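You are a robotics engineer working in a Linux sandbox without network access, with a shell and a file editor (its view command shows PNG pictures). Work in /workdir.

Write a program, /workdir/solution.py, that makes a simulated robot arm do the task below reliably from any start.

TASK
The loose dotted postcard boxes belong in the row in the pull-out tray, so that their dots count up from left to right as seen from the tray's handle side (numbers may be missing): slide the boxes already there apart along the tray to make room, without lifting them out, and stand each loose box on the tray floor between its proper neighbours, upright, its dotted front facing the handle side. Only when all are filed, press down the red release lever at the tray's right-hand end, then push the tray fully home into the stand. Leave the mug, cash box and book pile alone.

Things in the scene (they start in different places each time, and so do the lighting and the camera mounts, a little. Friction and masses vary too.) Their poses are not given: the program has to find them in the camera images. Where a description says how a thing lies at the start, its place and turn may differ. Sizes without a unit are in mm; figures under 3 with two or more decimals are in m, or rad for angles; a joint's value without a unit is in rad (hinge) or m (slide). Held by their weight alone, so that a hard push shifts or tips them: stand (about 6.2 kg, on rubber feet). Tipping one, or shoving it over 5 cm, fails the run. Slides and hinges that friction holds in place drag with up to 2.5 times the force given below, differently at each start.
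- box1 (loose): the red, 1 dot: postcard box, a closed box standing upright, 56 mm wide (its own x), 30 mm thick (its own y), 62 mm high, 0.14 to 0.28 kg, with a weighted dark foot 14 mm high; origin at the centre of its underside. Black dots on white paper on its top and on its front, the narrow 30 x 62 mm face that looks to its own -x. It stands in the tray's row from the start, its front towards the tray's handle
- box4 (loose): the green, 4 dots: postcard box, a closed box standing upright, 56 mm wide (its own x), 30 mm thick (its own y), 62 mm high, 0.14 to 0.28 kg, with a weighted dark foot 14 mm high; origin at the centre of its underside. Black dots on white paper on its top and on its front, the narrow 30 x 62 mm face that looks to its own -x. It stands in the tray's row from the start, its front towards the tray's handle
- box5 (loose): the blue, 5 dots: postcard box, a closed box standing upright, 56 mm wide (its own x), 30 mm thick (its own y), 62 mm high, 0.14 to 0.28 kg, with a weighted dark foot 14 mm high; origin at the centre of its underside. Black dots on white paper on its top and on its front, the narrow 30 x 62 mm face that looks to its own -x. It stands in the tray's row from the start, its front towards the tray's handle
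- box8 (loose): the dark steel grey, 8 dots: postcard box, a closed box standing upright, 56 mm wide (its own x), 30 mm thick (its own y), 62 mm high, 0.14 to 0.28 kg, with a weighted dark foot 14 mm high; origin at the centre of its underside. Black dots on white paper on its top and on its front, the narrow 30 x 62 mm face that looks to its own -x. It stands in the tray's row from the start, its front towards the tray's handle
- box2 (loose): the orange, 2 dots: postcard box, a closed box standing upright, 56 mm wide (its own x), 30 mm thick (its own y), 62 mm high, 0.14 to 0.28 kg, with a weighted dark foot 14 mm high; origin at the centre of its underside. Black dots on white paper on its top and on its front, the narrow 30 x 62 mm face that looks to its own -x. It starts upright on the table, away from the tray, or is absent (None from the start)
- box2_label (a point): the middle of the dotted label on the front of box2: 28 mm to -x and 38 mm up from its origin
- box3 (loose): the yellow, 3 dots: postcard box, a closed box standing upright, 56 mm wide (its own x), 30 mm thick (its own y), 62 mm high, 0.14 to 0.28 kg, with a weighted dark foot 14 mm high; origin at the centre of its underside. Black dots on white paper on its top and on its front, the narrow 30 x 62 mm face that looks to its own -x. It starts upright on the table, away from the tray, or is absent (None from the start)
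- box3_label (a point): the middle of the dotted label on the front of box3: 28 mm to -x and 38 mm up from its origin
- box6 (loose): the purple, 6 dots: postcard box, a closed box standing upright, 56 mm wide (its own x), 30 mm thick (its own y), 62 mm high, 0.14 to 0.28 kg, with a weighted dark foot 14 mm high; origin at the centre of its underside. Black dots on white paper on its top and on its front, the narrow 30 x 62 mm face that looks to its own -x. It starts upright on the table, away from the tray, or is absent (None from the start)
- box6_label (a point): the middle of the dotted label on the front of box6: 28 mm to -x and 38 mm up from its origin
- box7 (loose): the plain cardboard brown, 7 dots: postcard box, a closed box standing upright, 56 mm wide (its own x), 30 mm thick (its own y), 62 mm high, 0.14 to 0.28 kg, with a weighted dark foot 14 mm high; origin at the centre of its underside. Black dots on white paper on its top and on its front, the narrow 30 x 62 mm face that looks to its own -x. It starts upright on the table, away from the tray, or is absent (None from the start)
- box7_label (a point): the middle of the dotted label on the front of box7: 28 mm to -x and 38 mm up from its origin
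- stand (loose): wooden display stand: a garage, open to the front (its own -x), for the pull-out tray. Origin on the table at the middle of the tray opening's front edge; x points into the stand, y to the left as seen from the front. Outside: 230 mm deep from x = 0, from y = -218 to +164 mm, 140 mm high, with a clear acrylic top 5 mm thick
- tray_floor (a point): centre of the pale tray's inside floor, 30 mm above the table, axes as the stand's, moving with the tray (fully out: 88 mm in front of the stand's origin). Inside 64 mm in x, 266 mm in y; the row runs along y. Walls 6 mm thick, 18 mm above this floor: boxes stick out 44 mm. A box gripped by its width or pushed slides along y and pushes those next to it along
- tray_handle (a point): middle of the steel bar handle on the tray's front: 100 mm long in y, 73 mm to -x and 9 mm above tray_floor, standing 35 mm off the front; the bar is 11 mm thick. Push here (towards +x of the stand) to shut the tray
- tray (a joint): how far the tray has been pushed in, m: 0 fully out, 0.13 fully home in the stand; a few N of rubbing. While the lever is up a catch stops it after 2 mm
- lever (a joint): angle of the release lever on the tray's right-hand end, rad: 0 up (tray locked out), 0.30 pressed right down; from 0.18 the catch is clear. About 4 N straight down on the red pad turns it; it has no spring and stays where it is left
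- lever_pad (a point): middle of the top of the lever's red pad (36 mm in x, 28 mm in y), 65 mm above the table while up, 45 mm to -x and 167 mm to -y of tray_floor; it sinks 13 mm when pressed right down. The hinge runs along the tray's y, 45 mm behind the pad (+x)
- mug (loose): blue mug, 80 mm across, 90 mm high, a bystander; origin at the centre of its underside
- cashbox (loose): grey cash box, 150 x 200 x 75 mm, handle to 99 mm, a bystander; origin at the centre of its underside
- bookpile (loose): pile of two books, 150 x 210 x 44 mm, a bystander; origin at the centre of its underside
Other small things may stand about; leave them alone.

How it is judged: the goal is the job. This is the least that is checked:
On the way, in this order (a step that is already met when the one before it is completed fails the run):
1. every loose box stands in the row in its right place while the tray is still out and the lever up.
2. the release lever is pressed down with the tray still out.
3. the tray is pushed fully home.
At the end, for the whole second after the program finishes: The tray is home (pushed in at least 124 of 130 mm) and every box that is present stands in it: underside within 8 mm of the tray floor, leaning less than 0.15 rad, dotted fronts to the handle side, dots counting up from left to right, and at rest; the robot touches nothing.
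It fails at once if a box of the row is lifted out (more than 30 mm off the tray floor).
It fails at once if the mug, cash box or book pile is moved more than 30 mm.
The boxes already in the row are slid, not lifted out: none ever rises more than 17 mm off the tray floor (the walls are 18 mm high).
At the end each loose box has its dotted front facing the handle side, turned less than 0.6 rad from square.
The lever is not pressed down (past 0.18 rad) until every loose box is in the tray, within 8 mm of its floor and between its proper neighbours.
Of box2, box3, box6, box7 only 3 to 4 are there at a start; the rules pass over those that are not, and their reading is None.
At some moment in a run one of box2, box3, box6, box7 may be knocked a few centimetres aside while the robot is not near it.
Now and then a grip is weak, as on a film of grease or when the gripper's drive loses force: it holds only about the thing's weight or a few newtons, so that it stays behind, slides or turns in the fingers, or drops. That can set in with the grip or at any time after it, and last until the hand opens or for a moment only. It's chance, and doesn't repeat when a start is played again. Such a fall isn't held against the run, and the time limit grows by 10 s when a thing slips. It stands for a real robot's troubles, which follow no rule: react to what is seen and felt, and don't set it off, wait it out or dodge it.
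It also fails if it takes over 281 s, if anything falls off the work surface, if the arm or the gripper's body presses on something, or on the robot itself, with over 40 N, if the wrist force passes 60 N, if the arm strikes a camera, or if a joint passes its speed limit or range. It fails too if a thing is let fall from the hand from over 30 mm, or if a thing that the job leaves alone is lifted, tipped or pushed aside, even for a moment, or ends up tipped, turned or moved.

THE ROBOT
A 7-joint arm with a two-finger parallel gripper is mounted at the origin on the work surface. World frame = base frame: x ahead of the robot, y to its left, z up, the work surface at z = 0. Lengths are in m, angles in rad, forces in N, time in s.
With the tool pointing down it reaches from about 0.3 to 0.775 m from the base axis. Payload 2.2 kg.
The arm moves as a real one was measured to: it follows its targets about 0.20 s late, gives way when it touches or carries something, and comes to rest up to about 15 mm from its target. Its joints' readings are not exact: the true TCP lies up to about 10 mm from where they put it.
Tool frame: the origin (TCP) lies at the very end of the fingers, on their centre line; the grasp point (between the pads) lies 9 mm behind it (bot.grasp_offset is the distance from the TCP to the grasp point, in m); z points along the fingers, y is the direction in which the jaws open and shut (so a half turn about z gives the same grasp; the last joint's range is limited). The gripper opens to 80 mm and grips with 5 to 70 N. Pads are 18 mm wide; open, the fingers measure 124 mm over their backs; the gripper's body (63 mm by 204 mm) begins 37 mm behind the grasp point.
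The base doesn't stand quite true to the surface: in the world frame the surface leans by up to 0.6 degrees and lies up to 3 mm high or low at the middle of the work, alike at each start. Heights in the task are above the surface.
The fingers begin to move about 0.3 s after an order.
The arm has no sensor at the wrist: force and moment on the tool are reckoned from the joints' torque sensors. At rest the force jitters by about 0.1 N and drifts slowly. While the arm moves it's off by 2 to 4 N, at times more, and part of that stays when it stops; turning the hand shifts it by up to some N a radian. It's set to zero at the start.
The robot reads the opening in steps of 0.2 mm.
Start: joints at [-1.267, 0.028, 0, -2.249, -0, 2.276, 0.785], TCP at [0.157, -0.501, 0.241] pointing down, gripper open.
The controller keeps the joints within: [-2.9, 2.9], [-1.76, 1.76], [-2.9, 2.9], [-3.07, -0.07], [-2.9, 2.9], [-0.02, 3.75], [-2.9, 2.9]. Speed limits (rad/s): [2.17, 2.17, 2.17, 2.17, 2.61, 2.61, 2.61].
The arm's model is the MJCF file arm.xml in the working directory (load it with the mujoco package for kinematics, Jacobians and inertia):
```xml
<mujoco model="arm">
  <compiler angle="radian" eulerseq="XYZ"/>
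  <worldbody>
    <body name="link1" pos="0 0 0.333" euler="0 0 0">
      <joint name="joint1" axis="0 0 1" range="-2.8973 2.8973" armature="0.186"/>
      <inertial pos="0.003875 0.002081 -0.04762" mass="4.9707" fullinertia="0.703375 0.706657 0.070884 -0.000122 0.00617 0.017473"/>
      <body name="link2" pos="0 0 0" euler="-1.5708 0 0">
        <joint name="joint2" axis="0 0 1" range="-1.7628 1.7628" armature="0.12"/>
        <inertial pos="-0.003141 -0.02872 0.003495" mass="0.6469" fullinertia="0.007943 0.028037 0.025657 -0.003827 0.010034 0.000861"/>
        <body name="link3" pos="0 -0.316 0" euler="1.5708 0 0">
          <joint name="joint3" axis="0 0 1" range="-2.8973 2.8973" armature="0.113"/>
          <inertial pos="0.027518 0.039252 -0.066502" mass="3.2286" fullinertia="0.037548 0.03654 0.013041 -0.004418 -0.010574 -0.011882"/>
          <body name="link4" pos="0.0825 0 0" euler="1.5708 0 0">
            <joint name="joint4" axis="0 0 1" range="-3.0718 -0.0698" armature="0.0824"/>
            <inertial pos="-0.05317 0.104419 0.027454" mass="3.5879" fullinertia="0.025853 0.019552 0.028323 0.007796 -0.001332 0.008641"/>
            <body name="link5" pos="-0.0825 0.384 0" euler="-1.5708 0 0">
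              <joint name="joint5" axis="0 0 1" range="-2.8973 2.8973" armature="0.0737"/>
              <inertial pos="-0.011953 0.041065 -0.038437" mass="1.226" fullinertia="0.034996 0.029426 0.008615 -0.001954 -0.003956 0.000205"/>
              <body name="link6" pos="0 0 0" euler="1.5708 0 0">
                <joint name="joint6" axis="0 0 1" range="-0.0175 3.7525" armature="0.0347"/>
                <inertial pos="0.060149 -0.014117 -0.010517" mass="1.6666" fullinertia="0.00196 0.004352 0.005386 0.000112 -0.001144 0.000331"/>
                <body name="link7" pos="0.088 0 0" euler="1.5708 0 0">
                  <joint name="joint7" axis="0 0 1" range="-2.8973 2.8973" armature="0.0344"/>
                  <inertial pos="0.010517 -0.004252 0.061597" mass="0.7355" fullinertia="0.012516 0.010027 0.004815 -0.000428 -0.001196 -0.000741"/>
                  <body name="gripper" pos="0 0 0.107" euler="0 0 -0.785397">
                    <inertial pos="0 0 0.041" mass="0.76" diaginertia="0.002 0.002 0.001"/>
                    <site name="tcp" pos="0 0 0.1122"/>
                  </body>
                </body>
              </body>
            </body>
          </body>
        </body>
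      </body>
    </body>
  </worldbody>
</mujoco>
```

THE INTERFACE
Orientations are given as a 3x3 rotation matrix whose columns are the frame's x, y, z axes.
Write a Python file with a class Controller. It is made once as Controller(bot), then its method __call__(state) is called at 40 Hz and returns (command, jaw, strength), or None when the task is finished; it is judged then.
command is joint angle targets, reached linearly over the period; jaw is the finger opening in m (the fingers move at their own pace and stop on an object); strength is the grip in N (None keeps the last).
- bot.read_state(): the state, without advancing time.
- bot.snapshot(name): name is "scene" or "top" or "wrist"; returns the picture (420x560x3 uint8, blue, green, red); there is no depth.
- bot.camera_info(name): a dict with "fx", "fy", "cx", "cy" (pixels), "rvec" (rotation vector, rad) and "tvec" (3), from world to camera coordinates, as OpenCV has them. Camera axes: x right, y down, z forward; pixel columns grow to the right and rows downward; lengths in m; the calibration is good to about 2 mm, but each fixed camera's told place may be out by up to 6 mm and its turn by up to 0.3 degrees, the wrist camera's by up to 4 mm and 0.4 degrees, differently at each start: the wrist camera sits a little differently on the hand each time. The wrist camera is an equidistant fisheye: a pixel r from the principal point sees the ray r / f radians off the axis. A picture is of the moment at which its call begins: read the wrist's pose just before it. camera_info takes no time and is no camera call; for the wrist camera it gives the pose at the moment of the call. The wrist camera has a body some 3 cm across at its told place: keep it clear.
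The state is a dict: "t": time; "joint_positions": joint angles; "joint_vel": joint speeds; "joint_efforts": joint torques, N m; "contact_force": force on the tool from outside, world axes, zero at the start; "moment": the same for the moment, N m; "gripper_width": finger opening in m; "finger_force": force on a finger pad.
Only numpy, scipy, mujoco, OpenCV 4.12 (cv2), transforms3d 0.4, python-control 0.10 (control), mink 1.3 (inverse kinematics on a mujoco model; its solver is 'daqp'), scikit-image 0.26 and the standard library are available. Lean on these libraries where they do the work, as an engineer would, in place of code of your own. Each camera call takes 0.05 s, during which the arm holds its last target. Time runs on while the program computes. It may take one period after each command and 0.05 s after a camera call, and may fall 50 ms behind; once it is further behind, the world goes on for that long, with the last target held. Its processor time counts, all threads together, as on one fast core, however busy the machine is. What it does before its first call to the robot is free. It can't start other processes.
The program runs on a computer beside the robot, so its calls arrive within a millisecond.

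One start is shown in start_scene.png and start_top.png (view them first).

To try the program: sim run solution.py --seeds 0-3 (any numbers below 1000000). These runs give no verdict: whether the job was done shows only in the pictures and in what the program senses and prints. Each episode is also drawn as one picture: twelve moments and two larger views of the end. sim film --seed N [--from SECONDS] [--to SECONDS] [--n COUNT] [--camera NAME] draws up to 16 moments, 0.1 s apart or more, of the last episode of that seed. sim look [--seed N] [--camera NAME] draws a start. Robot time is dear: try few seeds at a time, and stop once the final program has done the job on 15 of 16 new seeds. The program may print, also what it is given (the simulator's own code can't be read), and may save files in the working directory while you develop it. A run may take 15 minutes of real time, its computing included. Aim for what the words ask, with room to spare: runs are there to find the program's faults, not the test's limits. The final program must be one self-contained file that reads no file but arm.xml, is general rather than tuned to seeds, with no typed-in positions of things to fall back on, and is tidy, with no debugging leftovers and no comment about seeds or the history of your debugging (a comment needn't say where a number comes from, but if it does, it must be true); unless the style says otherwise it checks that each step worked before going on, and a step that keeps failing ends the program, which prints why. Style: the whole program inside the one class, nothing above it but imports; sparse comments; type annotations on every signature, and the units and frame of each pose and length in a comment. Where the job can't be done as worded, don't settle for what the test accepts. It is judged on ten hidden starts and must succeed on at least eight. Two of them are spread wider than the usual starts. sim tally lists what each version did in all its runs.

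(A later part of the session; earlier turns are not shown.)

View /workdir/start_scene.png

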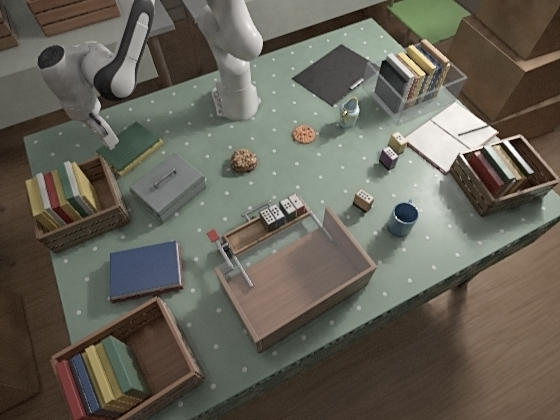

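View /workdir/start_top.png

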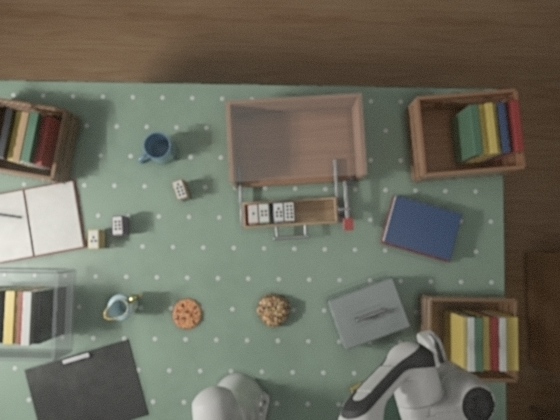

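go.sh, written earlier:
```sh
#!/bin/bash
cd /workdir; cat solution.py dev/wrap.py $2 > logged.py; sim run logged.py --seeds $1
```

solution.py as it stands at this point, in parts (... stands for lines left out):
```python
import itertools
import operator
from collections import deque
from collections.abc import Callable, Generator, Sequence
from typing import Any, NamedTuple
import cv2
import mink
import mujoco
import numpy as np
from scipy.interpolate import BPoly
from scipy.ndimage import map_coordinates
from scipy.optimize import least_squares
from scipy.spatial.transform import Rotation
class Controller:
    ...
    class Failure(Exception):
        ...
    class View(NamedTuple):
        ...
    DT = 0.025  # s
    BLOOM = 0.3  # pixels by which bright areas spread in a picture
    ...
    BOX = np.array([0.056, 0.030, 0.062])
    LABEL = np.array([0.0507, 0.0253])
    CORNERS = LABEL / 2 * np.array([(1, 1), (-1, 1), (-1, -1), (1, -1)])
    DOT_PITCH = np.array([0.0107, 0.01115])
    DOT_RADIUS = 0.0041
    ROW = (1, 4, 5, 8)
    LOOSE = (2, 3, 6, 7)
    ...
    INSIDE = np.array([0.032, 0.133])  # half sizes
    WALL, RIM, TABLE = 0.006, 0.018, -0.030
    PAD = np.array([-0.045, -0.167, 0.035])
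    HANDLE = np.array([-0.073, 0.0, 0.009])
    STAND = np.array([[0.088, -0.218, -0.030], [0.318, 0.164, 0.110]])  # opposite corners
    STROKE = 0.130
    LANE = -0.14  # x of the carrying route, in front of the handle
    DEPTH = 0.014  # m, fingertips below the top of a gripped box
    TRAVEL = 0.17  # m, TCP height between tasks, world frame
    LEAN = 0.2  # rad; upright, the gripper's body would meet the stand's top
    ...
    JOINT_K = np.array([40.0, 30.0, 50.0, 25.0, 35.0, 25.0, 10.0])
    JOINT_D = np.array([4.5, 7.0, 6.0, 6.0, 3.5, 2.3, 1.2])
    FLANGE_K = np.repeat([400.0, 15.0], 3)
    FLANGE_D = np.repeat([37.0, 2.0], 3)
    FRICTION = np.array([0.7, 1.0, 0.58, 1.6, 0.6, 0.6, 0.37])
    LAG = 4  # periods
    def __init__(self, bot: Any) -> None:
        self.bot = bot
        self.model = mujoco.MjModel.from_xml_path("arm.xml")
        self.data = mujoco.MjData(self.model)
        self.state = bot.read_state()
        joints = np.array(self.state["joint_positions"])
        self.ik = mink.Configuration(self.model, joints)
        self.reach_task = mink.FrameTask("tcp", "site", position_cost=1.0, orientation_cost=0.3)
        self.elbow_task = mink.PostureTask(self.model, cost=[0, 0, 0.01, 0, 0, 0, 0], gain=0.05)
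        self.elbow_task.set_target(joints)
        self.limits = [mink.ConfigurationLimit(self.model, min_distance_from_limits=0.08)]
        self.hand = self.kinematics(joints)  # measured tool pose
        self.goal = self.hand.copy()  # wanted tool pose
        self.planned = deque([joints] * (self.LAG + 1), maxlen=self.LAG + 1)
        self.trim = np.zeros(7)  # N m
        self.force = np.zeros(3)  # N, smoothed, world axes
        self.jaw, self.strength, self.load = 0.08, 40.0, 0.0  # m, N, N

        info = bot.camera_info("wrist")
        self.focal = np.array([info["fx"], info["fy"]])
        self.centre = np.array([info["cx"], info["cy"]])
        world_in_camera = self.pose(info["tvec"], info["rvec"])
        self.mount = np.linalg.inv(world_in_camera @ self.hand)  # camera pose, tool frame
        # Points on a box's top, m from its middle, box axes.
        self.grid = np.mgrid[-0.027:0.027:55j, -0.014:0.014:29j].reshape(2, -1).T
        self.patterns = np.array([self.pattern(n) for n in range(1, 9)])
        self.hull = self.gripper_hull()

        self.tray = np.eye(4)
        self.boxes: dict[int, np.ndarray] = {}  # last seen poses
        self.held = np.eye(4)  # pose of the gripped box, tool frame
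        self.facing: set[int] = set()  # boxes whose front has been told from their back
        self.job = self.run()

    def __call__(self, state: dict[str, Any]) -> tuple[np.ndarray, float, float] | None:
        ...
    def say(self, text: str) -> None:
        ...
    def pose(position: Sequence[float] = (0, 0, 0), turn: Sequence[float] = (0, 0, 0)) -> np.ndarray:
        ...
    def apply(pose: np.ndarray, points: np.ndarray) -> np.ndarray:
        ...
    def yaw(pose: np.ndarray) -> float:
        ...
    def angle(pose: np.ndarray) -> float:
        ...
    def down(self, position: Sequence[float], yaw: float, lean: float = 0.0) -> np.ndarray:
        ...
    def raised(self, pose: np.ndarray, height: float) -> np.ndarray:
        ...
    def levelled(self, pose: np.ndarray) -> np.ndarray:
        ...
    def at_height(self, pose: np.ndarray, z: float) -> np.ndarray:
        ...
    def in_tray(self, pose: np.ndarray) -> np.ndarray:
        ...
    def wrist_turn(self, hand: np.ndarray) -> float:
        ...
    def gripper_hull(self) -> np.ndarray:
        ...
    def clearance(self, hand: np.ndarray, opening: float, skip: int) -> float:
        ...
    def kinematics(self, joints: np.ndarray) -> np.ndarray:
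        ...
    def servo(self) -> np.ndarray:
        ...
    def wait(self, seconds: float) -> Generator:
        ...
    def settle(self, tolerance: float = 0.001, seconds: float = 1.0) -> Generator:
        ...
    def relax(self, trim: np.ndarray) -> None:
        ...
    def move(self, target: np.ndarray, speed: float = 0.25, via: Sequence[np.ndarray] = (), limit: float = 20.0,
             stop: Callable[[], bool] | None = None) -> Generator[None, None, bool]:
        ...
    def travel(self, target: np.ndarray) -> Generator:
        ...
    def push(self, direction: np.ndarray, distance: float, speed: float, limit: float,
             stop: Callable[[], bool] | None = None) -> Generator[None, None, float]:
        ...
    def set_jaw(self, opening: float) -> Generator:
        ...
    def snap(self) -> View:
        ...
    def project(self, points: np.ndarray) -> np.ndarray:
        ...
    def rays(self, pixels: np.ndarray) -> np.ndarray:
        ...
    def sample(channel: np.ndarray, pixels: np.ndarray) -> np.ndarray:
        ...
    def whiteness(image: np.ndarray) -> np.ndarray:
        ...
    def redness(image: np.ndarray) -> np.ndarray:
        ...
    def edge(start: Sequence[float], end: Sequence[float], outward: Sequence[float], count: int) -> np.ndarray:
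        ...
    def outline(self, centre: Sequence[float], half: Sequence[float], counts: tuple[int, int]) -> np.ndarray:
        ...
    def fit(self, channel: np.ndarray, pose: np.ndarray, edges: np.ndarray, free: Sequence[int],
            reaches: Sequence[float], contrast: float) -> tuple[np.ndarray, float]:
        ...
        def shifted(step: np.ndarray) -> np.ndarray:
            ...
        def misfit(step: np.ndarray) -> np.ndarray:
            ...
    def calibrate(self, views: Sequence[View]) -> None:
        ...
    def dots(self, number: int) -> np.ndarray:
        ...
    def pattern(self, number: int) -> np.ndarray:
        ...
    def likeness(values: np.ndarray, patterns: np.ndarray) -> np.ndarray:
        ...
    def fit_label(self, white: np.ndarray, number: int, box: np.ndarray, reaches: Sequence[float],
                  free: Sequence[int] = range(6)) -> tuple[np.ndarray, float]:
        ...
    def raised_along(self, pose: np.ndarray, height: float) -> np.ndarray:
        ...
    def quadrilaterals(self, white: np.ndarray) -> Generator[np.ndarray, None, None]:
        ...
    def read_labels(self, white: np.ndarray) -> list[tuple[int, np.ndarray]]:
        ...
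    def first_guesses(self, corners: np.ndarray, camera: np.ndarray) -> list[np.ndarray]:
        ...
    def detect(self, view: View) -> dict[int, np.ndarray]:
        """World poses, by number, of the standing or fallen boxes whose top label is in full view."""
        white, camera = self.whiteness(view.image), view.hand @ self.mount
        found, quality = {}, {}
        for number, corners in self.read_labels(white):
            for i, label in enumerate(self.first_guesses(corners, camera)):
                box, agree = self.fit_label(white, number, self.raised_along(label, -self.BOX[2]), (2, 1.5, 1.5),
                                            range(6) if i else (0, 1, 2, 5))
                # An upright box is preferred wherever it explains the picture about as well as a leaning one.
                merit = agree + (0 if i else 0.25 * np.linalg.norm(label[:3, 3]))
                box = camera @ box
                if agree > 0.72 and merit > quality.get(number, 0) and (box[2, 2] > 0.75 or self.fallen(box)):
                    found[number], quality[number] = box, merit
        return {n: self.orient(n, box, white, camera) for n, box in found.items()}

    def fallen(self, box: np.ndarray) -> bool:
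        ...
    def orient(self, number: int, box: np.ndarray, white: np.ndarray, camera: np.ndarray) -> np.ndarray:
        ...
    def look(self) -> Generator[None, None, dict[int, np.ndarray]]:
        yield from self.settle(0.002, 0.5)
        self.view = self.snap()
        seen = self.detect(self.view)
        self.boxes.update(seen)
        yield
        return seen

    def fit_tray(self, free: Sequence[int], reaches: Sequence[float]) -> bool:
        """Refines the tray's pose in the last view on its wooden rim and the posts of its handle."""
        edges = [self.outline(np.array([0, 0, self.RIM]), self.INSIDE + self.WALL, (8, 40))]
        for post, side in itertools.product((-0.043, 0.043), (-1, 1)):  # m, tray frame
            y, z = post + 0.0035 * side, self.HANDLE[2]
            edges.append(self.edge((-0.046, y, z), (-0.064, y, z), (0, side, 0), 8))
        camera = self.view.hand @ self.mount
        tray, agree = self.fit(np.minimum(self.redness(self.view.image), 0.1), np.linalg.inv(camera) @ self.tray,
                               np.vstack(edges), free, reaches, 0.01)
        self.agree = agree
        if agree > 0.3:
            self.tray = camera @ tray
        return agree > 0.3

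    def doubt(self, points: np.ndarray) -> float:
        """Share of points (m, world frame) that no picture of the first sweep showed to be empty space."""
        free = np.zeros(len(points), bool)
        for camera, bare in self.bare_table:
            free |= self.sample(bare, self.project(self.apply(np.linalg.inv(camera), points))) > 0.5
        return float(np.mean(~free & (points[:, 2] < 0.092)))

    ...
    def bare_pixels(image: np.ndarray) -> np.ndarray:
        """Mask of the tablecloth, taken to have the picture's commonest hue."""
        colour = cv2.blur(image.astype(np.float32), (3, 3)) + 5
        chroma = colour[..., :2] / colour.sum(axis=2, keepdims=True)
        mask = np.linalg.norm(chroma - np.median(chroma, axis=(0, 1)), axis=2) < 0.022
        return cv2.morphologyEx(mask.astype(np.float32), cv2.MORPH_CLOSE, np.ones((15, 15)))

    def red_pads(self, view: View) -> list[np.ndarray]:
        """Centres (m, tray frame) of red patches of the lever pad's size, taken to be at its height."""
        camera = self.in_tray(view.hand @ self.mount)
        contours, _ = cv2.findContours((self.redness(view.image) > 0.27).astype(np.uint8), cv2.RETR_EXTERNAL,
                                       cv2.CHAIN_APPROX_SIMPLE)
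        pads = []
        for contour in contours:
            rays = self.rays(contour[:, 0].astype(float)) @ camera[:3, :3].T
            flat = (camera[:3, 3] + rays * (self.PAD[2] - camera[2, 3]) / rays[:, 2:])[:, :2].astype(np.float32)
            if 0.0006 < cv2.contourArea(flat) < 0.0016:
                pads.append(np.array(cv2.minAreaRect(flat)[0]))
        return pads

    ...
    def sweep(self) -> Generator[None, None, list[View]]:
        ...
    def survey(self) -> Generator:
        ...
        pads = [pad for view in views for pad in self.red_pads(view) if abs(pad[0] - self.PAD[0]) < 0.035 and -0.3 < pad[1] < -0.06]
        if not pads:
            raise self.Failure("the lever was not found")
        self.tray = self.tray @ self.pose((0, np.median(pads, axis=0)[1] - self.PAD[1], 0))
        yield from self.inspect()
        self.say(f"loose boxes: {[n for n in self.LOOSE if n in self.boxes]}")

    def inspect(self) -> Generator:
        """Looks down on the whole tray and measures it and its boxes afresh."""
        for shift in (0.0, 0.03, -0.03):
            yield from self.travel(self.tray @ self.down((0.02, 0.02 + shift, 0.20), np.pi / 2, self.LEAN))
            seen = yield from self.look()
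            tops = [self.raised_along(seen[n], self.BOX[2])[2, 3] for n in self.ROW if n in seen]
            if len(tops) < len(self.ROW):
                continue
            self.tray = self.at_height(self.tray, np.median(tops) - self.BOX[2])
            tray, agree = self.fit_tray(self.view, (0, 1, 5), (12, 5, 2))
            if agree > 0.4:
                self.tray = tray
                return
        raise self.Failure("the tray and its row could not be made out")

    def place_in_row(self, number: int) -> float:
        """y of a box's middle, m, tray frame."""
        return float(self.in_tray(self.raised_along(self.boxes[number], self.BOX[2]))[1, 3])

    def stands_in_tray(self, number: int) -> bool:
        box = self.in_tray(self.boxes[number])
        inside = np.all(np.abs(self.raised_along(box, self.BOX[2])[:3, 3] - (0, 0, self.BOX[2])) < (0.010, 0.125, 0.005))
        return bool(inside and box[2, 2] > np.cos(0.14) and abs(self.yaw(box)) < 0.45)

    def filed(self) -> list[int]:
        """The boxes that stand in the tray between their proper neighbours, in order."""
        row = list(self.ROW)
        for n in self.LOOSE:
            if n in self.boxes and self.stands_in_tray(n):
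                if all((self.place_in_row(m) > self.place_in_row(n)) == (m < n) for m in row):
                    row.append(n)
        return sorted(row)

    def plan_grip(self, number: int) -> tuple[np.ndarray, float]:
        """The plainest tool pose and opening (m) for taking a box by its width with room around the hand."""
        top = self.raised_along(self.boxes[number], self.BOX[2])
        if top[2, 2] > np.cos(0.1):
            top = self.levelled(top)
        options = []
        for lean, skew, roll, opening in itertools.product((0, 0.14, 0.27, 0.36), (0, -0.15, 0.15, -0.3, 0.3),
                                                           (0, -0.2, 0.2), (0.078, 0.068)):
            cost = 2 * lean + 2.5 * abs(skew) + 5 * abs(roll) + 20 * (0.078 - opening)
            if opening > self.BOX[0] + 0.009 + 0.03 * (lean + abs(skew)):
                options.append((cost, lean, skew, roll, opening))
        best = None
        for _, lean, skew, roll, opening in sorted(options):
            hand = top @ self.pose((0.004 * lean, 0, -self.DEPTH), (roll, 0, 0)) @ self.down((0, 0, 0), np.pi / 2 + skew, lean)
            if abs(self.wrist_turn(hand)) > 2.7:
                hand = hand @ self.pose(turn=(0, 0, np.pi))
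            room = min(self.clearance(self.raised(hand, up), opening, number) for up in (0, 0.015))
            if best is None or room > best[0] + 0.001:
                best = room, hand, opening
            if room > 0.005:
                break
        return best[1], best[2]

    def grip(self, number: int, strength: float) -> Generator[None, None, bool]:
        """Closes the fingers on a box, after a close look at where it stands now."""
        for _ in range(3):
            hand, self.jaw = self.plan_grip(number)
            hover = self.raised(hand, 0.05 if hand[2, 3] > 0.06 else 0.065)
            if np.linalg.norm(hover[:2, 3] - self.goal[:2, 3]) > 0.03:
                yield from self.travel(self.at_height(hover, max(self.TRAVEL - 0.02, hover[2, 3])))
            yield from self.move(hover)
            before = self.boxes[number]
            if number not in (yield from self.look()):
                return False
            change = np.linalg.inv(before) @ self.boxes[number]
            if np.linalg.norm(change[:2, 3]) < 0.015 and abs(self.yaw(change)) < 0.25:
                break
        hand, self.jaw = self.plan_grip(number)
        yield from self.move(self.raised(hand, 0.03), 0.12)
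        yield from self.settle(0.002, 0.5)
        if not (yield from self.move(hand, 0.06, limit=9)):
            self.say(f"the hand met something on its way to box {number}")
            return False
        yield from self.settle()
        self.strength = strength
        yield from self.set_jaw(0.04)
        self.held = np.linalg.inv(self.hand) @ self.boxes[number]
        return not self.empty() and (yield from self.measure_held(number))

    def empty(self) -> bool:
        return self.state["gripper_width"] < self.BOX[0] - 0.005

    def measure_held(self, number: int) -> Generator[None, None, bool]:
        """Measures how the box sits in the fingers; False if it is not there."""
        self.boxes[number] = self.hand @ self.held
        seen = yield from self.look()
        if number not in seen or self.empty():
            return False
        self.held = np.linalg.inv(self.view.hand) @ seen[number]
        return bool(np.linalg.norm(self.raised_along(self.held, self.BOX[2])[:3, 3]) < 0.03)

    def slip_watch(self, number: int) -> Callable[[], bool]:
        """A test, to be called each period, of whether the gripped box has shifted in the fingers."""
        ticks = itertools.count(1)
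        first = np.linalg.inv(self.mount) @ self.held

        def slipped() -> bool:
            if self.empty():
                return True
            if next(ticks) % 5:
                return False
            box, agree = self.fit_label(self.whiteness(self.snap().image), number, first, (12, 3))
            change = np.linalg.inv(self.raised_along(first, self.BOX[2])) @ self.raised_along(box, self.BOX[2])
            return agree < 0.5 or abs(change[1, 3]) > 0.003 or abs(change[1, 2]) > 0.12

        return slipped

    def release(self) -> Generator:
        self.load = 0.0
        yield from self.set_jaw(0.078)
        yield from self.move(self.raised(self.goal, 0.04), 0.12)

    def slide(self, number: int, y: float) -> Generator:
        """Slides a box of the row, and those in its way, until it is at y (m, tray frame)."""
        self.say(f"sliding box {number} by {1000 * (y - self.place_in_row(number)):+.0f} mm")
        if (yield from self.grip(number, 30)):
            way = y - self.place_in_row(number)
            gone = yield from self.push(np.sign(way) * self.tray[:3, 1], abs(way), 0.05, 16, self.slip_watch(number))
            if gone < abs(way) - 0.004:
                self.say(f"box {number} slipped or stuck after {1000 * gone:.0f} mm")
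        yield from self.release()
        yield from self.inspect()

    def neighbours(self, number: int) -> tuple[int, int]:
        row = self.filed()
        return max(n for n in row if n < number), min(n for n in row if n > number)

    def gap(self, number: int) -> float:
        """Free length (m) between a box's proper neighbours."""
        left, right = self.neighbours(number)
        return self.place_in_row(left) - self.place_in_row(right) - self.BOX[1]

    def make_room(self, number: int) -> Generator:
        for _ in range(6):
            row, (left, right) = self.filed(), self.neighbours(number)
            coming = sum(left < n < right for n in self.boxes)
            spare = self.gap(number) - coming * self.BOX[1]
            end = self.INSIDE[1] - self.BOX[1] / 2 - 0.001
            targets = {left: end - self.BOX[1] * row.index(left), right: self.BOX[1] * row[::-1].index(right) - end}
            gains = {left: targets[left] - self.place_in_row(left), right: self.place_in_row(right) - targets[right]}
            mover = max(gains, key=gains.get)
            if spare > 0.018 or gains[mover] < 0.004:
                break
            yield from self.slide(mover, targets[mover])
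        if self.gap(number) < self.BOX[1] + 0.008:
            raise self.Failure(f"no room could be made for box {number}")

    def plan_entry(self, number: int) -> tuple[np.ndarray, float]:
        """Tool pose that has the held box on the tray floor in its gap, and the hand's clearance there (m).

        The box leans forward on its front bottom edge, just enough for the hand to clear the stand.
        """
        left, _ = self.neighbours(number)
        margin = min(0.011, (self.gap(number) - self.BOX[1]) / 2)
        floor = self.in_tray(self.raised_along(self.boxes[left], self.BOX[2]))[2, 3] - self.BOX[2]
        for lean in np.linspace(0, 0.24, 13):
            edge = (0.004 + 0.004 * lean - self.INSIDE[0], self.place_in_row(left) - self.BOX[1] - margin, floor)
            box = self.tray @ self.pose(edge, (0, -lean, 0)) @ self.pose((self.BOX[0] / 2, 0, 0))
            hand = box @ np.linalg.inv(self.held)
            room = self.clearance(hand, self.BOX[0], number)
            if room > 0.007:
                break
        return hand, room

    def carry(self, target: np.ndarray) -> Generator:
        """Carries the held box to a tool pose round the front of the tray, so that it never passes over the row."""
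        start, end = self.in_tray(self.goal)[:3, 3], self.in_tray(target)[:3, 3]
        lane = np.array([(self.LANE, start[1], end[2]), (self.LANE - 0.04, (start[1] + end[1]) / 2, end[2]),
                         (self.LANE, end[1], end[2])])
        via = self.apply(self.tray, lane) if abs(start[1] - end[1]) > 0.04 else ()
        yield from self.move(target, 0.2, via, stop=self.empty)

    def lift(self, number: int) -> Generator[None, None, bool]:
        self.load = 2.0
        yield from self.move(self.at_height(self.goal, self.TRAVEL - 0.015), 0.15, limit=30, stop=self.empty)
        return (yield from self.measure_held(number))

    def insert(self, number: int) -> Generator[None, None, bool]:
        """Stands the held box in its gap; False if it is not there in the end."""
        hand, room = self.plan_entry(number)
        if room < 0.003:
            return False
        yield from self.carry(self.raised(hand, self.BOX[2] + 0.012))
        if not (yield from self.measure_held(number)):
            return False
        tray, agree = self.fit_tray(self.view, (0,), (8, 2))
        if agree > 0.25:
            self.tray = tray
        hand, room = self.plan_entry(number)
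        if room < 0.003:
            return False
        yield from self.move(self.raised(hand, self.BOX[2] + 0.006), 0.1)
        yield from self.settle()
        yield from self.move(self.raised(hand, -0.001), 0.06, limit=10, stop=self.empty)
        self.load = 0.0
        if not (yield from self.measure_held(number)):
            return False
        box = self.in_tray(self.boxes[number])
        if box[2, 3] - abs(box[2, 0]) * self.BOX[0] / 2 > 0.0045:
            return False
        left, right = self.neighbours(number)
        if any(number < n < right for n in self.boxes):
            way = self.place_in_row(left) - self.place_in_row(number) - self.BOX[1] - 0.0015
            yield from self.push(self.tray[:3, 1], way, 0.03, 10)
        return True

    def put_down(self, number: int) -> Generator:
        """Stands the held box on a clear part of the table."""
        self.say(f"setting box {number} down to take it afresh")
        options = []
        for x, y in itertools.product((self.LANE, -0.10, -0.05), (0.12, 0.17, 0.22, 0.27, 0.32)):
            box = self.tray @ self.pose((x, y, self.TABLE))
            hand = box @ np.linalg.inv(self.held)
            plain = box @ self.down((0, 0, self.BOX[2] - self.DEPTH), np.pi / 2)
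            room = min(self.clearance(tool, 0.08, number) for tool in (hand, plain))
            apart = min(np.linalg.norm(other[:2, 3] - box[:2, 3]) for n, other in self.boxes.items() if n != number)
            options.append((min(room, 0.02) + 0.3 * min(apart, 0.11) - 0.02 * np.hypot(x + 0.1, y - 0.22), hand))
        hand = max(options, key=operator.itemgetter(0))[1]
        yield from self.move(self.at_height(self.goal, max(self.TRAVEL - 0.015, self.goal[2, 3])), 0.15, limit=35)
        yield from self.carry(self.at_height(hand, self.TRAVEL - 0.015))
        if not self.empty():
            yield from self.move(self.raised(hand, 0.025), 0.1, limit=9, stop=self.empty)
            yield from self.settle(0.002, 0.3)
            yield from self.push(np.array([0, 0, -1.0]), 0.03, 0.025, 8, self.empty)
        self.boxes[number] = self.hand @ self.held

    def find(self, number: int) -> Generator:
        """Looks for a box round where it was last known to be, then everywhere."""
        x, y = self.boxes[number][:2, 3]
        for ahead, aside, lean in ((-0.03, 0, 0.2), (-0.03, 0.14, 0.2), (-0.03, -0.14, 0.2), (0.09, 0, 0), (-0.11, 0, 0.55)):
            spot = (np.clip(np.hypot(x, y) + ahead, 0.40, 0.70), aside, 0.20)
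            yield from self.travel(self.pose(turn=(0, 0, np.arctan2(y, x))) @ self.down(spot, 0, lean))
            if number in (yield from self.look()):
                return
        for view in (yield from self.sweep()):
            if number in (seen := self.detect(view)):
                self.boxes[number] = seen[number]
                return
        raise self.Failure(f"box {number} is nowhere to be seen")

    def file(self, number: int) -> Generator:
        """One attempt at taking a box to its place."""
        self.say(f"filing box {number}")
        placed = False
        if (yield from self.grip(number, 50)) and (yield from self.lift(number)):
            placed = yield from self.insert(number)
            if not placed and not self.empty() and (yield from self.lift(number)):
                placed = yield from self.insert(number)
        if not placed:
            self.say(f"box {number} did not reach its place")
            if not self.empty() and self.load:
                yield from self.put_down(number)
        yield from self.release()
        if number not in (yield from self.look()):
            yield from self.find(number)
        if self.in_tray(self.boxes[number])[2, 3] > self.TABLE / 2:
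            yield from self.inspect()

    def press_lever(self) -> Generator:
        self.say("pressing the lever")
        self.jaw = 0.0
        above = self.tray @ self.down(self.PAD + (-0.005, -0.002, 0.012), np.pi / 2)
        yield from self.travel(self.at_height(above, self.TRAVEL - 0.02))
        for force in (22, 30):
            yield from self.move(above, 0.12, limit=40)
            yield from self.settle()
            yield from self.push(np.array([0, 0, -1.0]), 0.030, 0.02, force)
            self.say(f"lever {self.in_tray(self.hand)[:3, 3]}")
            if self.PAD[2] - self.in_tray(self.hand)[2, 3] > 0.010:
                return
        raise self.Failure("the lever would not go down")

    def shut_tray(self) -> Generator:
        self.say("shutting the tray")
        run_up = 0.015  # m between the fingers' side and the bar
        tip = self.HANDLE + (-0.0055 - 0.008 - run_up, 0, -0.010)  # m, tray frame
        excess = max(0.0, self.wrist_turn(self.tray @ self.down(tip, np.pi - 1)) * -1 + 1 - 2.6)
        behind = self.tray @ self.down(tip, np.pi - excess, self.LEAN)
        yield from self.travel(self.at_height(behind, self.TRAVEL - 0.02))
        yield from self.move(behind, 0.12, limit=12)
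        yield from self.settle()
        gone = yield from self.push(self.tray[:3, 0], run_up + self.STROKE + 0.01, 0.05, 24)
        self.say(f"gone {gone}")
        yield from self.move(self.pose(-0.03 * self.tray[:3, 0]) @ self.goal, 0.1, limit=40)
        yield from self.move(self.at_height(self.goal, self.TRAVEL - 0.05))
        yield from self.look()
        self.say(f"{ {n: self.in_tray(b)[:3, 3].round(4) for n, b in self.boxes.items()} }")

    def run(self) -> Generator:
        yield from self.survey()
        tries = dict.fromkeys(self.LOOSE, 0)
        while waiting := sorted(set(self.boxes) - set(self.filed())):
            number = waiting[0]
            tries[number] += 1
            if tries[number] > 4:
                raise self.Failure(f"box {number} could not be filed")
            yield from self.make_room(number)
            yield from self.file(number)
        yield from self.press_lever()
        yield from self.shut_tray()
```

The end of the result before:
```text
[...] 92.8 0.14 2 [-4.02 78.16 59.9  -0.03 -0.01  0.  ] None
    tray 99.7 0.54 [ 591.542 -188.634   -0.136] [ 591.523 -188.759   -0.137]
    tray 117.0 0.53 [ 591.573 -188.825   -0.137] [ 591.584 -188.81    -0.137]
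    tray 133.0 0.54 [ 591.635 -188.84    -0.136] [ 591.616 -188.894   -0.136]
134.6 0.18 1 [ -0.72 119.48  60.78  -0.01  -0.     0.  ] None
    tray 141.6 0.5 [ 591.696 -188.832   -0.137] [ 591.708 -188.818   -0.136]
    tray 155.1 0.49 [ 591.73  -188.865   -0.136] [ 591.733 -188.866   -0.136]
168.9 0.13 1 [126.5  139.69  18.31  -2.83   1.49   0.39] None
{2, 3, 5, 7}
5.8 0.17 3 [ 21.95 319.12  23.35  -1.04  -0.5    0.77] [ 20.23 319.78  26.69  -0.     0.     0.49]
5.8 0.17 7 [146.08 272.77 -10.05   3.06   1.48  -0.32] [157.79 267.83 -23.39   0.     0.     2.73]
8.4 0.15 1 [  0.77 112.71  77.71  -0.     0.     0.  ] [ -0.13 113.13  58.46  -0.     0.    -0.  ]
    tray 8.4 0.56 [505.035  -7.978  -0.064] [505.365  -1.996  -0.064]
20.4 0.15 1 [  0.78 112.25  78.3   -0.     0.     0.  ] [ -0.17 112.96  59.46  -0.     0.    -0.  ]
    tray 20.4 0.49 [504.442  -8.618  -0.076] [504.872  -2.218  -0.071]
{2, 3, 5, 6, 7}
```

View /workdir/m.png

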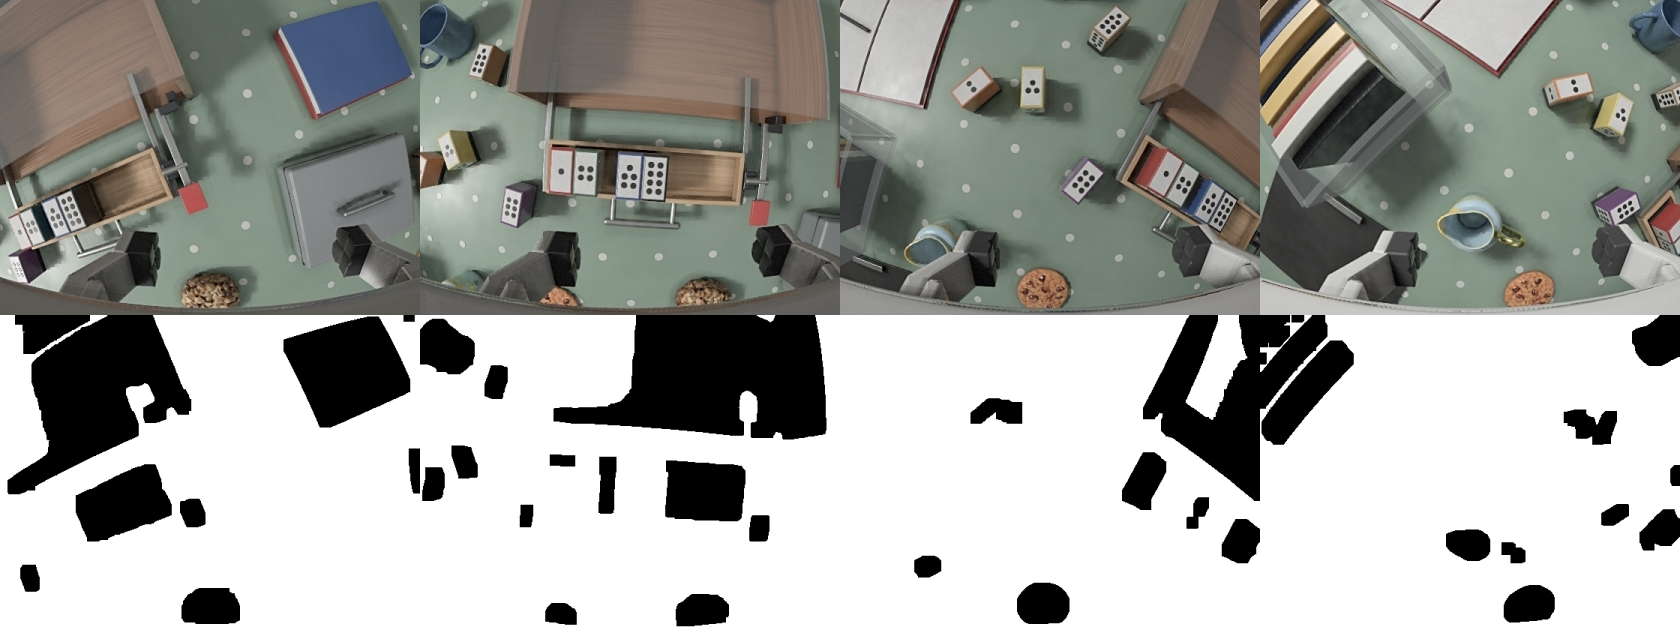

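```bash
cd /workdir; cat > dev/ed.py <<'E'
s=open('/workdir/solution.py').read()
def rep(a,b):
    global s
    assert s.count(a)==1,(s.count(a),a)
    s=s.replace(a,b)
def between(a,b,new):
    global s
    i=s.index(a);j=s.index(b,i) if b else len(s)
    s=s[:i]+new+s[j:]
def save(): open('/workdir/solution.py','w').write(s)
E
cat > dev/p.py <<'E'
from ed import *
between("    def fit_tray(","    def doubt(",'''    def fit_tray(self, free: Sequence[int], shifts: Sequence[float] = (0,)) -> bool:
        """Refines the tray's pose in the last view on its wooden rim and the posts of its handle.

        The fit is started from each of the shifts (m along the tray's y).
        """
        edges = [self.outline(np.array([0, 0, self.RIM]), self.INSIDE + self.WALL, (8, 40))]
        for post, side in itertools.product((-0.043, 0.043), (-1, 1)):  # m, tray frame
            y, z = post + 0.0035 * side, self.HANDLE[2]
            edges.append(self.edge((-0.046, y, z), (-0.064, y, z), (0, side, 0), 8))
        camera, warmth = self.view.hand @ self.mount, np.minimum(self.redness(self.view.image), 0.1)
        fits = [self.fit(warmth, np.linalg.inv(camera) @ self.tray @ self.pose((0, shift, 0)), np.vstack(edges), free,
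                         (10, 4, 2), 0.01) for shift in shifts]
        tray, agree = max(fits, key=operator.itemgetter(1))
        if agree > 0.3:
            self.tray = camera @ tray
        return agree > 0.3

''')
between('''        """Mask of the tablecloth''',"    def red_pads(",'''        """Mask of the green tablecloth, its white spots filled in."""
        blue, green, red = cv2.split(cv2.blur(image.astype(np.float32), (3, 3)))
        mask = green > 1.06 * np.maximum(blue, red) + 1
        return cv2.morphologyEx(mask.astype(np.float32), cv2.MORPH_CLOSE, np.ones((15, 15)))

''')
rep('''                if agree > 0.72 and merit > quality.get(number, 0) and (box[2, 2] > 0.75 or self.fallen(box)):''',
'''                standing = box[2, 2] > 0.75 and box[2, 3] > -0.02
                if agree > 0.72 and merit > quality.get(number, 0) and (standing or self.fallen(box)):''')
between("    def inspect(","    def filed(",'''    def inspect(self) -> Generator:
        """Looks down on the whole tray and measures it and its boxes afresh."""
        expected = {n for n in self.boxes if self.stands_in_tray(n)} | set(self.ROW)
        for y in (0.04, 0.02, 0.065, -0.02):
            yield from self.travel(self.tray @ self.down((0.02, y, 0.20), np.pi / 2, self.LEAN))
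            seen = yield from self.look()
            tops = [self.top(n)[2, 3] for n in self.ROW if n in seen]
            if len(tops) < 3:
                continue
            self.tray = self.at_height(self.tray, np.median(tops) - self.BOX[2])
            if not self.fit_tray((0, 1, 5), (0,) if self.layout else (-0.008, 0, 0.008)):
                continue
            self.layout.update({n: self.in_tray(self.top(n))[1, 3] for n in seen})
            expected -= set(seen)
            if not expected:
                return
        if expected & set(self.ROW):
            raise self.Failure("the tray and its row could not be made out")
        for n in expected:
            yield from self.find(n)
            self.layout[n] = self.in_tray(self.top(n))[1, 3]

    def top(self, number: int) -> np.ndarray:
        return self.raised_along(self.boxes[number], self.BOX[2])

    def stands_in_tray(self, number: int) -> bool:
        top = self.in_tray(self.top(number))
        inside = np.all(np.abs(top[:3, 3] - (0, 0, self.BOX[2])) < (0.010, 0.128, 0.009))
        return bool(inside and top[2, 2] > np.cos(0.14) and abs(self.yaw(top)) < 0.45)

''')
rep('''            if n in self.boxes and self.stands_in_tray(n):
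                if all((self.place_in_row(m) > self.place_in_row(n)) == (m < n) for m in row):''','''            if n in self.layout and self.stands_in_tray(n):
                if all((self.layout[m] > self.layout[n]) == (m < n) for m in row):''')
rep("        self.held = np.eye(4)","        self.layout: dict[int, float] = {}  # y of the boxes at the last inspection, m, tray frame\n        self.held = np.eye(4)")
between("    def plan_grip(","    def press_lever(",'''    def plan_grip(self, number: int) -> tuple[np.ndarray, float]:
        """The plainest tool pose and opening (m) for taking a box by its width with room around the hand."""
        top, depth, rolls = self.top(number), self.DEPTH, (0, -0.2, 0.2)
        leans, skews = (0, 0.14, 0.27, 0.36), (0, -0.15, 0.15, -0.3, 0.3)
        if self.fallen(self.boxes[number]):
            depth, leans, skews, rolls = 0.026, (0,), (0,), -np.sign(top[2, 1]) * np.array([0.9, 1.1, 1.3])
        elif top[2, 2] > np.cos(0.1):
            top = self.levelled(top)
        options = [(2 * lean + 2.5 * abs(skew) + 5 * abs(roll) + 20 * (0.078 - opening), lean, skew, roll, opening)
                   for lean, skew, roll, opening in itertools.product(leans, skews, rolls, (0.078, 0.068))
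                   if opening > self.BOX[0] + 0.009 + 0.03 * (lean + abs(skew))]
        best = None
        for _, lean, skew, roll, opening in sorted(options):
            hand = top @ self.pose((0.004 * lean, 0, -depth), (roll, 0, 0)) @ self.down((0, 0, 0), np.pi / 2 + skew, lean)
            if abs(self.wrist_turn(hand)) > 2.7:
                hand = hand @ self.pose(turn=(0, 0, np.pi))
            hand = hand @ self.pose((-0.002, 0, 0))  # keeps the label in the camera's view
            room = min(self.clearance(self.raised(hand, up), opening, number) for up in (0, 0.015))
            room = min(room, 0.006) - 0.05 * self.doubt(self.apply(hand, self.hull))
            if best is None or room > best[0] + 0.001:
                best = room, hand, opening
            if room > 0.005:
                break
        return best[1], best[2]

    def grip(self, number: int, strength: float) -> Generator[None, None, bool]:
        """Closes the fingers on a box, after a close look at where it stands now."""
        for _ in range(0 if self.fallen(self.boxes[number]) else 3):
            hand, self.jaw = self.plan_grip(number)
            hover = self.raised(hand, 0.05 if hand[2, 3] > 0.06 else 0.065)
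            if np.linalg.norm(hover[:2, 3] - self.goal[:2, 3]) > 0.03:
                yield from self.travel(self.at_height(hover, max(self.TRAVEL - 0.02, hover[2, 3])))
            yield from self.move(hover)
            before = self.boxes[number]
            if number not in (yield from self.look()):
                return False
            change = np.linalg.inv(before) @ self.boxes[number]
            if np.linalg.norm(change[:2, 3]) < 0.015 and abs(self.yaw(change)) < 0.25:
                break
        hand, self.jaw = self.plan_grip(number)
        if self.fallen(self.boxes[number]):
            yield from self.travel(self.at_height(hand, self.TRAVEL))
        arrived = yield from self.move(self.raised(hand, 0.03), 0.12, limit=12)
        yield from self.settle(0.002, 0.5)
        if not (arrived and (yield from self.move(hand, 0.06, limit=9))):
            self.say(f"the hand met something on its way to box {number}")
            return False
        yield from self.settle()
        self.strength = strength
        yield from self.set_jaw(0.04)
        self.held = np.linalg.inv(self.hand) @ self.boxes[number]
        return not self.empty()

    def empty(self) -> bool:
        return self.state["gripper_width"] < self.BOX[0] - 0.005

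    def track_held(self, view: View, number: int) -> np.ndarray | None:
        """Pose of the gripped box in the tool frame, followed from the last known one, if it can be."""
        box, agree = self.fit_label(self.whiteness(view.image), number, np.linalg.inv(self.mount) @ self.held, (10, 4, 1.5))
        return self.mount @ box if agree > 0.55 else None

    def measure_held(self, number: int) -> Generator[None, None, bool]:
        """Measures how the box sits in the fingers; False if it cannot be seen there."""
        self.boxes[number] = self.hand @ self.held
        seen = yield from self.look()
        held = np.linalg.inv(self.view.hand) @ seen[number] if number in seen else self.track_held(self.view, number)
        if held is None or self.empty():
            return False
        self.held, self.boxes[number] = held, self.view.hand @ held
        return True

    def slip_watch(self, number: int) -> Callable[[], bool]:
        """A test, to be called each period, of whether the gripped box has shifted in the fingers."""
        ticks = itertools.count(1)

        def slipped() -> bool:
            if self.empty() or next(ticks) % 5:
                return self.empty()
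            held = self.track_held(self.snap(), number)
            if held is None:
                return True
            change = np.linalg.inv(self.raised_along(self.held, self.BOX[2])) @ self.raised_along(held, self.BOX[2])
            return abs(change[1, 3]) > 0.003 or abs(change[1, 2]) > 0.15

        return slipped

    def release(self) -> Generator:
        self.load = 0.0
        yield from self.set_jaw(0.078)
        yield from self.move(self.raised(self.goal, 0.04), 0.12)

    def slide(self, number: int, way: float) -> Generator:
        """Slides a box of the row, and those in its path, by way (m) along the tray's y."""
        self.say(f"sliding box {number} by {1000 * way:+.0f} mm")
        gone = 0.0
        if (yield from self.grip(number, 30)) and (yield from self.measure_held(number)):
            gone = yield from self.push(np.sign(way) * self.tray[:3, 1], abs(way), 0.06, 12, self.slip_watch(number))
        if gone < abs(way) - 0.005:
            self.say(f"box {number} slipped or stuck after {1000 * gone:.0f} mm")
        yield from self.release()
        yield from self.inspect()

    def neighbours(self, number: int) -> tuple[int, int]:
        row = self.filed()
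        return max(n for n in row if n < number), min(n for n in row if n > number)

    def gap(self, number: int) -> float:
        """Free length (m) between a box's proper neighbours."""
        left, right = self.neighbours(number)
        return self.layout[left] - self.layout[right] - self.BOX[1]

    def make_room(self, number: int) -> Generator:
        """Packs the boxes on either side of a gap towards the tray's ends until all that belong in it will fit."""
        for _ in range(5):
            row, (left, right) = self.filed(), self.neighbours(number)
            spare = self.gap(number) - self.BOX[1] * sum(left < n < right for n in self.boxes)
            end = self.INSIDE[1] - self.BOX[1] / 2 - 0.001
            to_left = end - self.BOX[1] * row.index(left) - self.layout[left]
            to_right = end - self.BOX[1] * row[::-1].index(right) + self.layout[right]
            if spare > 0.015 or max(to_left, to_right) < 0.004:
                break
            yield from self.slide(left, to_left) if to_left > to_right else self.slide(right, -to_right)
        if self.gap(number) < self.BOX[1] + 0.007:
            raise self.Failure(f"no room could be made for box {number}")

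    def plan_entry(self, number: int) -> tuple[np.ndarray, float]:
        """Tool pose that has the held box on the tray floor in its gap, and the hand's clearance there (m).

        The box leans forward on its front bottom edge, just enough for the hand to clear the stand.
        """
        _, y, z = self.in_tray(self.top(self.neighbours(number)[0]))[:3, 3] - self.BOX
        y -= min(0.011, (self.gap(number) - self.BOX[1]) / 2)
        for lean in np.linspace(0, 0.24, 13):
            edge = (0.004 + 0.004 * lean - self.INSIDE[0], y, z)
            box = self.tray @ self.pose(edge, (0, -lean, 0)) @ self.pose((self.BOX[0] / 2, 0, 0))
            hand = box @ np.linalg.inv(self.held)
            room = self.clearance(hand, self.BOX[0], number)
            if room > 0.007:
                break
        return hand, room

    def carry(self, target: np.ndarray) -> Generator:
        """Carries the held box to a tool pose round the front of the tray, so that it never passes over the row."""
        start, end = self.in_tray(self.goal)[:3, 3], self.in_tray(target)[:3, 3]
        lane = np.array([(self.LANE, start[1], end[2]), (self.LANE - 0.04, (start[1] + end[1]) / 2, end[2]),
                         (self.LANE, end[1], end[2])])
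        via = self.apply(self.tray, lane) if abs(start[1] - end[1]) > 0.04 else ()
        yield from self.move(target, 0.2, via, stop=self.empty)

    def lift(self) -> Generator:
        self.load = 2.0
        height = max(self.TRAVEL - 0.015, self.goal[2, 3])
        yield from self.move(self.at_height(self.goal, height), 0.15, limit=35, stop=self.empty)

    def insert(self, number: int) -> Generator[None, None, bool]:
        """Lifts the gripped box and stands it in its gap; False if it is not there in the end."""
        yield from self.lift()
        if not (yield from self.measure_held(number)):
            return False
        hand, room = self.plan_entry(number)
        if room < 0.003 or self.raised_along(self.held, self.BOX[2])[2, 3] > -0.007:
            return False
        yield from self.carry(self.raised(hand, self.BOX[2] + 0.012))
        if not (yield from self.measure_held(number)):
            return False
        self.fit_tray((0,))
        hand, room = self.plan_entry(number)
        if room < 0.003:
            return False
        yield from self.move(self.raised(hand, self.BOX[2] + 0.006), 0.1)
        yield from self.settle()
        yield from self.move(self.raised(hand, -0.001), 0.06, limit=10, stop=self.empty)
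        if not (yield from self.measure_held(number)):
            return False
        left, right = self.neighbours(number)
        box, beside = self.in_tray(self.boxes[number]), self.in_tray(self.top(left))[:3, 3] - self.BOX
        if box[2, 3] - abs(box[2, 0]) * self.BOX[0] / 2 - beside[2] > 0.0045:
            return False
        if any(number < n < right for n in self.boxes):
            yield from self.push(self.tray[:3, 1], beside[1] - box[1, 3] - 0.001, 0.03, 10)
        return True

    def put_down(self, number: int, tilt: float = 0.0) -> Generator:
        """Stands the held box on a clear part of the table, tilted (rad) about its x axis."""
        self.say(f"setting box {number} down to take it afresh")
        options = []
        for x, y in itertools.product(np.linspace(self.LANE, 0.01, 4), np.linspace(0.12, 0.42, 7)):  # m, tray frame
            box = self.tray @ self.pose((x, y, self.TABLE + abs(tilt) * self.BOX[1] / 2), (tilt, 0, 0))
            hand = box @ np.linalg.inv(self.held)
            plain = self.tray @ self.down((x, y, self.TABLE + self.BOX[2] - self.DEPTH), np.pi / 2)
            room = min(self.clearance(tool, 0.08, number) for tool in (hand, plain))
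            around = box[:3, 3] + np.mgrid[-0.06:0.06:7j, -0.04:0.04:5j, 0.01:0.03:2j].reshape(3, -1).T
            doubt = self.doubt(around) + 3 * self.doubt(self.apply(hand, self.hull))
            apart = min(np.linalg.norm(other[:2, 3] - box[:2, 3]) for n, other in self.boxes.items() if n != number)
            detour = np.linalg.norm(box[:2, 3] - self.hand[:2, 3])
            if 0.40 < np.linalg.norm(box[:2, 3]) < 0.72:
                options.append((2 * min(room, 0.015) + min(apart, 0.09) - 0.03 * doubt - 0.02 * detour, hand))
        hand = max(options, key=operator.itemgetter(0))[1]
        yield from self.lift()
        if not self.empty():
            yield from self.carry(self.at_height(hand, self.TRAVEL - 0.015))
        if not self.empty():
            yield from self.move(self.raised(hand, 0.02), 0.1, limit=9, stop=self.empty)
            yield from self.settle(0.002, 0.3)
            yield from self.push(np.array([0, 0, -1.0]), 0.024, 0.025, 8, self.empty)
        self.boxes[number] = self.hand @ self.held

    def find(self, number: int) -> Generator:
        """Looks for a box round where it was last known to be, then everywhere."""
        self.say(f"looking for box {number}")
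        x, y = self.boxes[number][:2, 3]
        for ahead, aside, lean in ((-0.03, 0, 0.2), (-0.03, 0.14, 0.2), (-0.03, -0.14, 0.2), (0.09, 0, 0), (-0.11, 0, 0.55)):
            spot = (np.clip(np.hypot(x, y) + ahead, 0.40, 0.70), aside, 0.20)
            yield from self.travel(self.pose(turn=(0, 0, np.arctan2(y, x))) @ self.down(spot, 0, lean))
            if number in (yield from self.look()):
                return
        for view in (yield from self.sweep()):
            if number in (seen := self.detect(view)):
                self.boxes[number] = seen[number]
                return
        raise self.Failure(f"box {number} is nowhere to be seen")

    def find_front(self, number: int) -> Generator:
        """Looks at a box's two ends in turn until its front label has been seen."""
        for offset in (-0.08, 0.11, -0.11):
            if number in self.facing:
                return
            view = self.levelled(self.boxes[number]) @ self.down((offset, 0, 0), np.pi / 2)
            yield from self.travel(self.at_height(view, self.TRAVEL - 0.02))
            if number not in (yield from self.look()):
                yield from self.find(number)
        if number not in self.facing:
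            raise self.Failure(f"the front of box {number} could not be told from its back")

    def file(self, number: int) -> Generator:
        """One attempt at taking a box to its place or, if it has fallen over, at standing it up."""
        if self.fallen(self.boxes[number]):
            self.say(f"standing box {number} up")
            self.facing.discard(number)
            tilt = 0.2 * np.sign(self.boxes[number][2, 1])
            if (yield from self.grip(number, 60)):
                yield from self.put_down(number, tilt)
        else:
            self.say(f"filing box {number}")
            yield from self.find_front(number)
            if (yield from self.grip(number, 50)) and not (yield from self.insert(number)):
                self.say(f"box {number} slipped or stuck")
                if not self.empty():
                    yield from self.put_down(number)
        yield from self.release()
        if number not in (yield from self.look()):
            yield from self.find(number)
        if self.in_tray(self.boxes[number])[2, 3] > self.TABLE / 3:
            yield from self.inspect()

''')
between("    def press_lever(",None,'''    def press_lever(self) -> Generator:
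        self.say("pressing the lever")
        self.jaw = 0.0
        above = self.tray @ self.down(self.PAD + (-0.006, -0.002, 0.012), np.pi / 2)
        yield from self.travel(self.at_height(above, self.TRAVEL - 0.02))
        for force in (20, 28):
            yield from self.move(above, 0.12, limit=35)
            yield from self.settle()
            yield from self.push(np.array([0, 0, -1.0]), 0.030, 0.02, force)
            sunk = self.PAD[2] - self.in_tray(self.hand)[2, 3]
            self.say(f"the pad sank {1000 * sunk:.0f} mm")
            if sunk > 0.007:
                return
        raise self.Failure("the lever would not go down")

    def shut_tray(self) -> Generator[None, None, bool]:
        """Pushes the handle with the side of the shut fingers, the camera turned away from the stand."""
        self.say("shutting the tray")
        run_up = 0.015  # m between the fingers and the bar
        tip = self.HANDLE + (-0.0135 - run_up, 0, -0.010)  # m, tray frame
        sideways = self.wrist_turn(self.tray @ self.down(tip, np.pi / 2))
        behind = self.tray @ self.down(tip, min(np.pi, np.pi / 2 + sideways + 2.6), self.LEAN)
        yield from self.travel(self.at_height(behind, self.TRAVEL - 0.02))
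        if not (yield from self.move(behind, 0.1, limit=12)):
            raise self.Failure("the way down to the handle is blocked")
        yield from self.settle()
        yield from self.push(self.tray[:3, 0], run_up + self.STROKE + 0.012, 0.05, 24)
        stroke = self.in_tray(self.hand)[0, 3] - tip[0] - run_up
        self.say(f"the tray went in {1000 * stroke:.0f} mm")
        yield from self.move(self.pose(-0.03 * self.tray[:3, 0]) @ self.goal, 0.1, limit=40)
        yield from self.move(self.at_height(self.goal, self.TRAVEL), limit=40)
        return stroke > self.STROKE - 0.006

    def run(self) -> Generator:
        yield from self.survey()
        tries = dict.fromkeys(self.LOOSE, 0)
        while waiting := sorted(set(self.boxes) - set(self.filed())):
            number = waiting[0]
            tries[number] += 1
            if tries[number] > 5:
                raise self.Failure(f"box {number} could not be filed")
            yield from self.make_room(number)
            yield from self.file(number)
        yield from self.press_lever()
        if not (yield from self.shut_tray()):
            raise self.Failure("the tray would not go home")
        yield from self.wait(0.5)
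''')
save()
E
python dev/p.py; time ./go.sh 7,18,21,12
```

```text
seed 7: ran (108.12 s, 4.45 s of it while the program computed)
  peaks (forces smoothed over 0.04 s; joint_speed as a share of its limit): {'wrist_N': 31.68, 'joint_speed': 0.67}
  printed:
       8.6 s  loose boxes: [2, 3, 6, 7]
       8.6 s  sliding box 4 by -133 mm
      19.4 s  filing box 2
      35.1 s  filing box 3
      51.5 s  sliding box 5 by +83 mm
      61.2 s  filing box 6
      75.5 s  filing box 7
      91.6 s  pressing the lever
      95.7 s  the pad sank 10 mm
      95.7 s  shutting the tray
     104.4 s  the tray went in 129 mm
     106.4 s  done
    dev/data/r_1799221272.90.pkl mount [-0.1  1.5 -0.1]
seed 18: ran (100.52 s, 4.15 s of it while the program computed)
  peaks (forces smoothed over 0.04 s; joint_speed as a share of its limit): {'wrist_N': 33.68, 'joint_speed': 0.64}
  printed:
       8.3 s  loose boxes: [2, 3, 6]
       8.3 s  sliding box 4 by -110 mm
      20.2 s  filing box 2
      25.7 s  box 2 slipped or stuck
      27.4 s  filing box 2
      42.9 s  filing box 3
      59.2 s  sliding box 5 by +82 mm
      69.0 s  filing box 6
      85.1 s  pressing the lever
      89.0 s  the pad sank 9 mm
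      89.0 s  shutting the tray
      96.8 s  the tray went in 128 mm
      98.8 s  done
    dev/data/r_1799221308.23.pkl mount [ 2.2 -0.   1.8]
seed 21: ran (98.17 s, 3.9 s of it while the program computed)
  peaks (forces smoothed over 0.04 s; joint_speed as a share of its limit): {'wrist_N': 28.88, 'joint_speed': 0.47}
  printed:
       8.8 s  loose boxes: [2, 3, 7]
       8.8 s  sliding box 4 by -142 mm
      19.7 s  filing box 2
      35.4 s  filing box 3
      50.2 s  sliding box 5 by +85 mm
      60.2 s  filing box 7
      66.6 s  box 7 slipped or stuck
      68.7 s  filing box 7
      82.1 s  pressing the lever
      86.3 s  the pad sank 9 mm
      86.3 s  shutting the tray
      94.6 s  the tray went in 129 mm
      96.5 s  done
    dev/data/r_1799221278.12.pkl mount [-1.3  0.6 -0.1]
seed 12: ran (96.8 s, 3.15 s of it while the program computed)
  peaks (forces smoothed over 0.04 s; joint_speed as a share of its limit): {'wrist_N': 31.75, 'joint_speed': 0.56}
  printed:
       8.6 s  loose boxes: [2, 6, 7]
       8.6 s  sliding box 4 by -82 mm
      18.9 s  filing box 2
      38.3 s  sliding box 5 by +116 mm
      48.8 s  filing box 6
      64.5 s  filing box 7
      80.0 s  pressing the lever
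      84.3 s  the pad sank 10 mm
      84.3 s  shutting the tray
      93.2 s  the tray went in 130 mm
      95.1 s  done
    dev/data/r_1799221262.68.pkl mount [-1.4  0.6  1.2]
seed 7 drawn, picture: /workdir/pics/film_21_7.png
seed 12 drawn, picture: /workdir/pics/film_21_12.png
seed 18 drawn, picture: /workdir/pics/film_21_18.png
seed 21 drawn, picture: /workdir/pics/film_21_21.png
4 run

real	3m7.754s
user	0m0.023s
sys	0m0.014s
```

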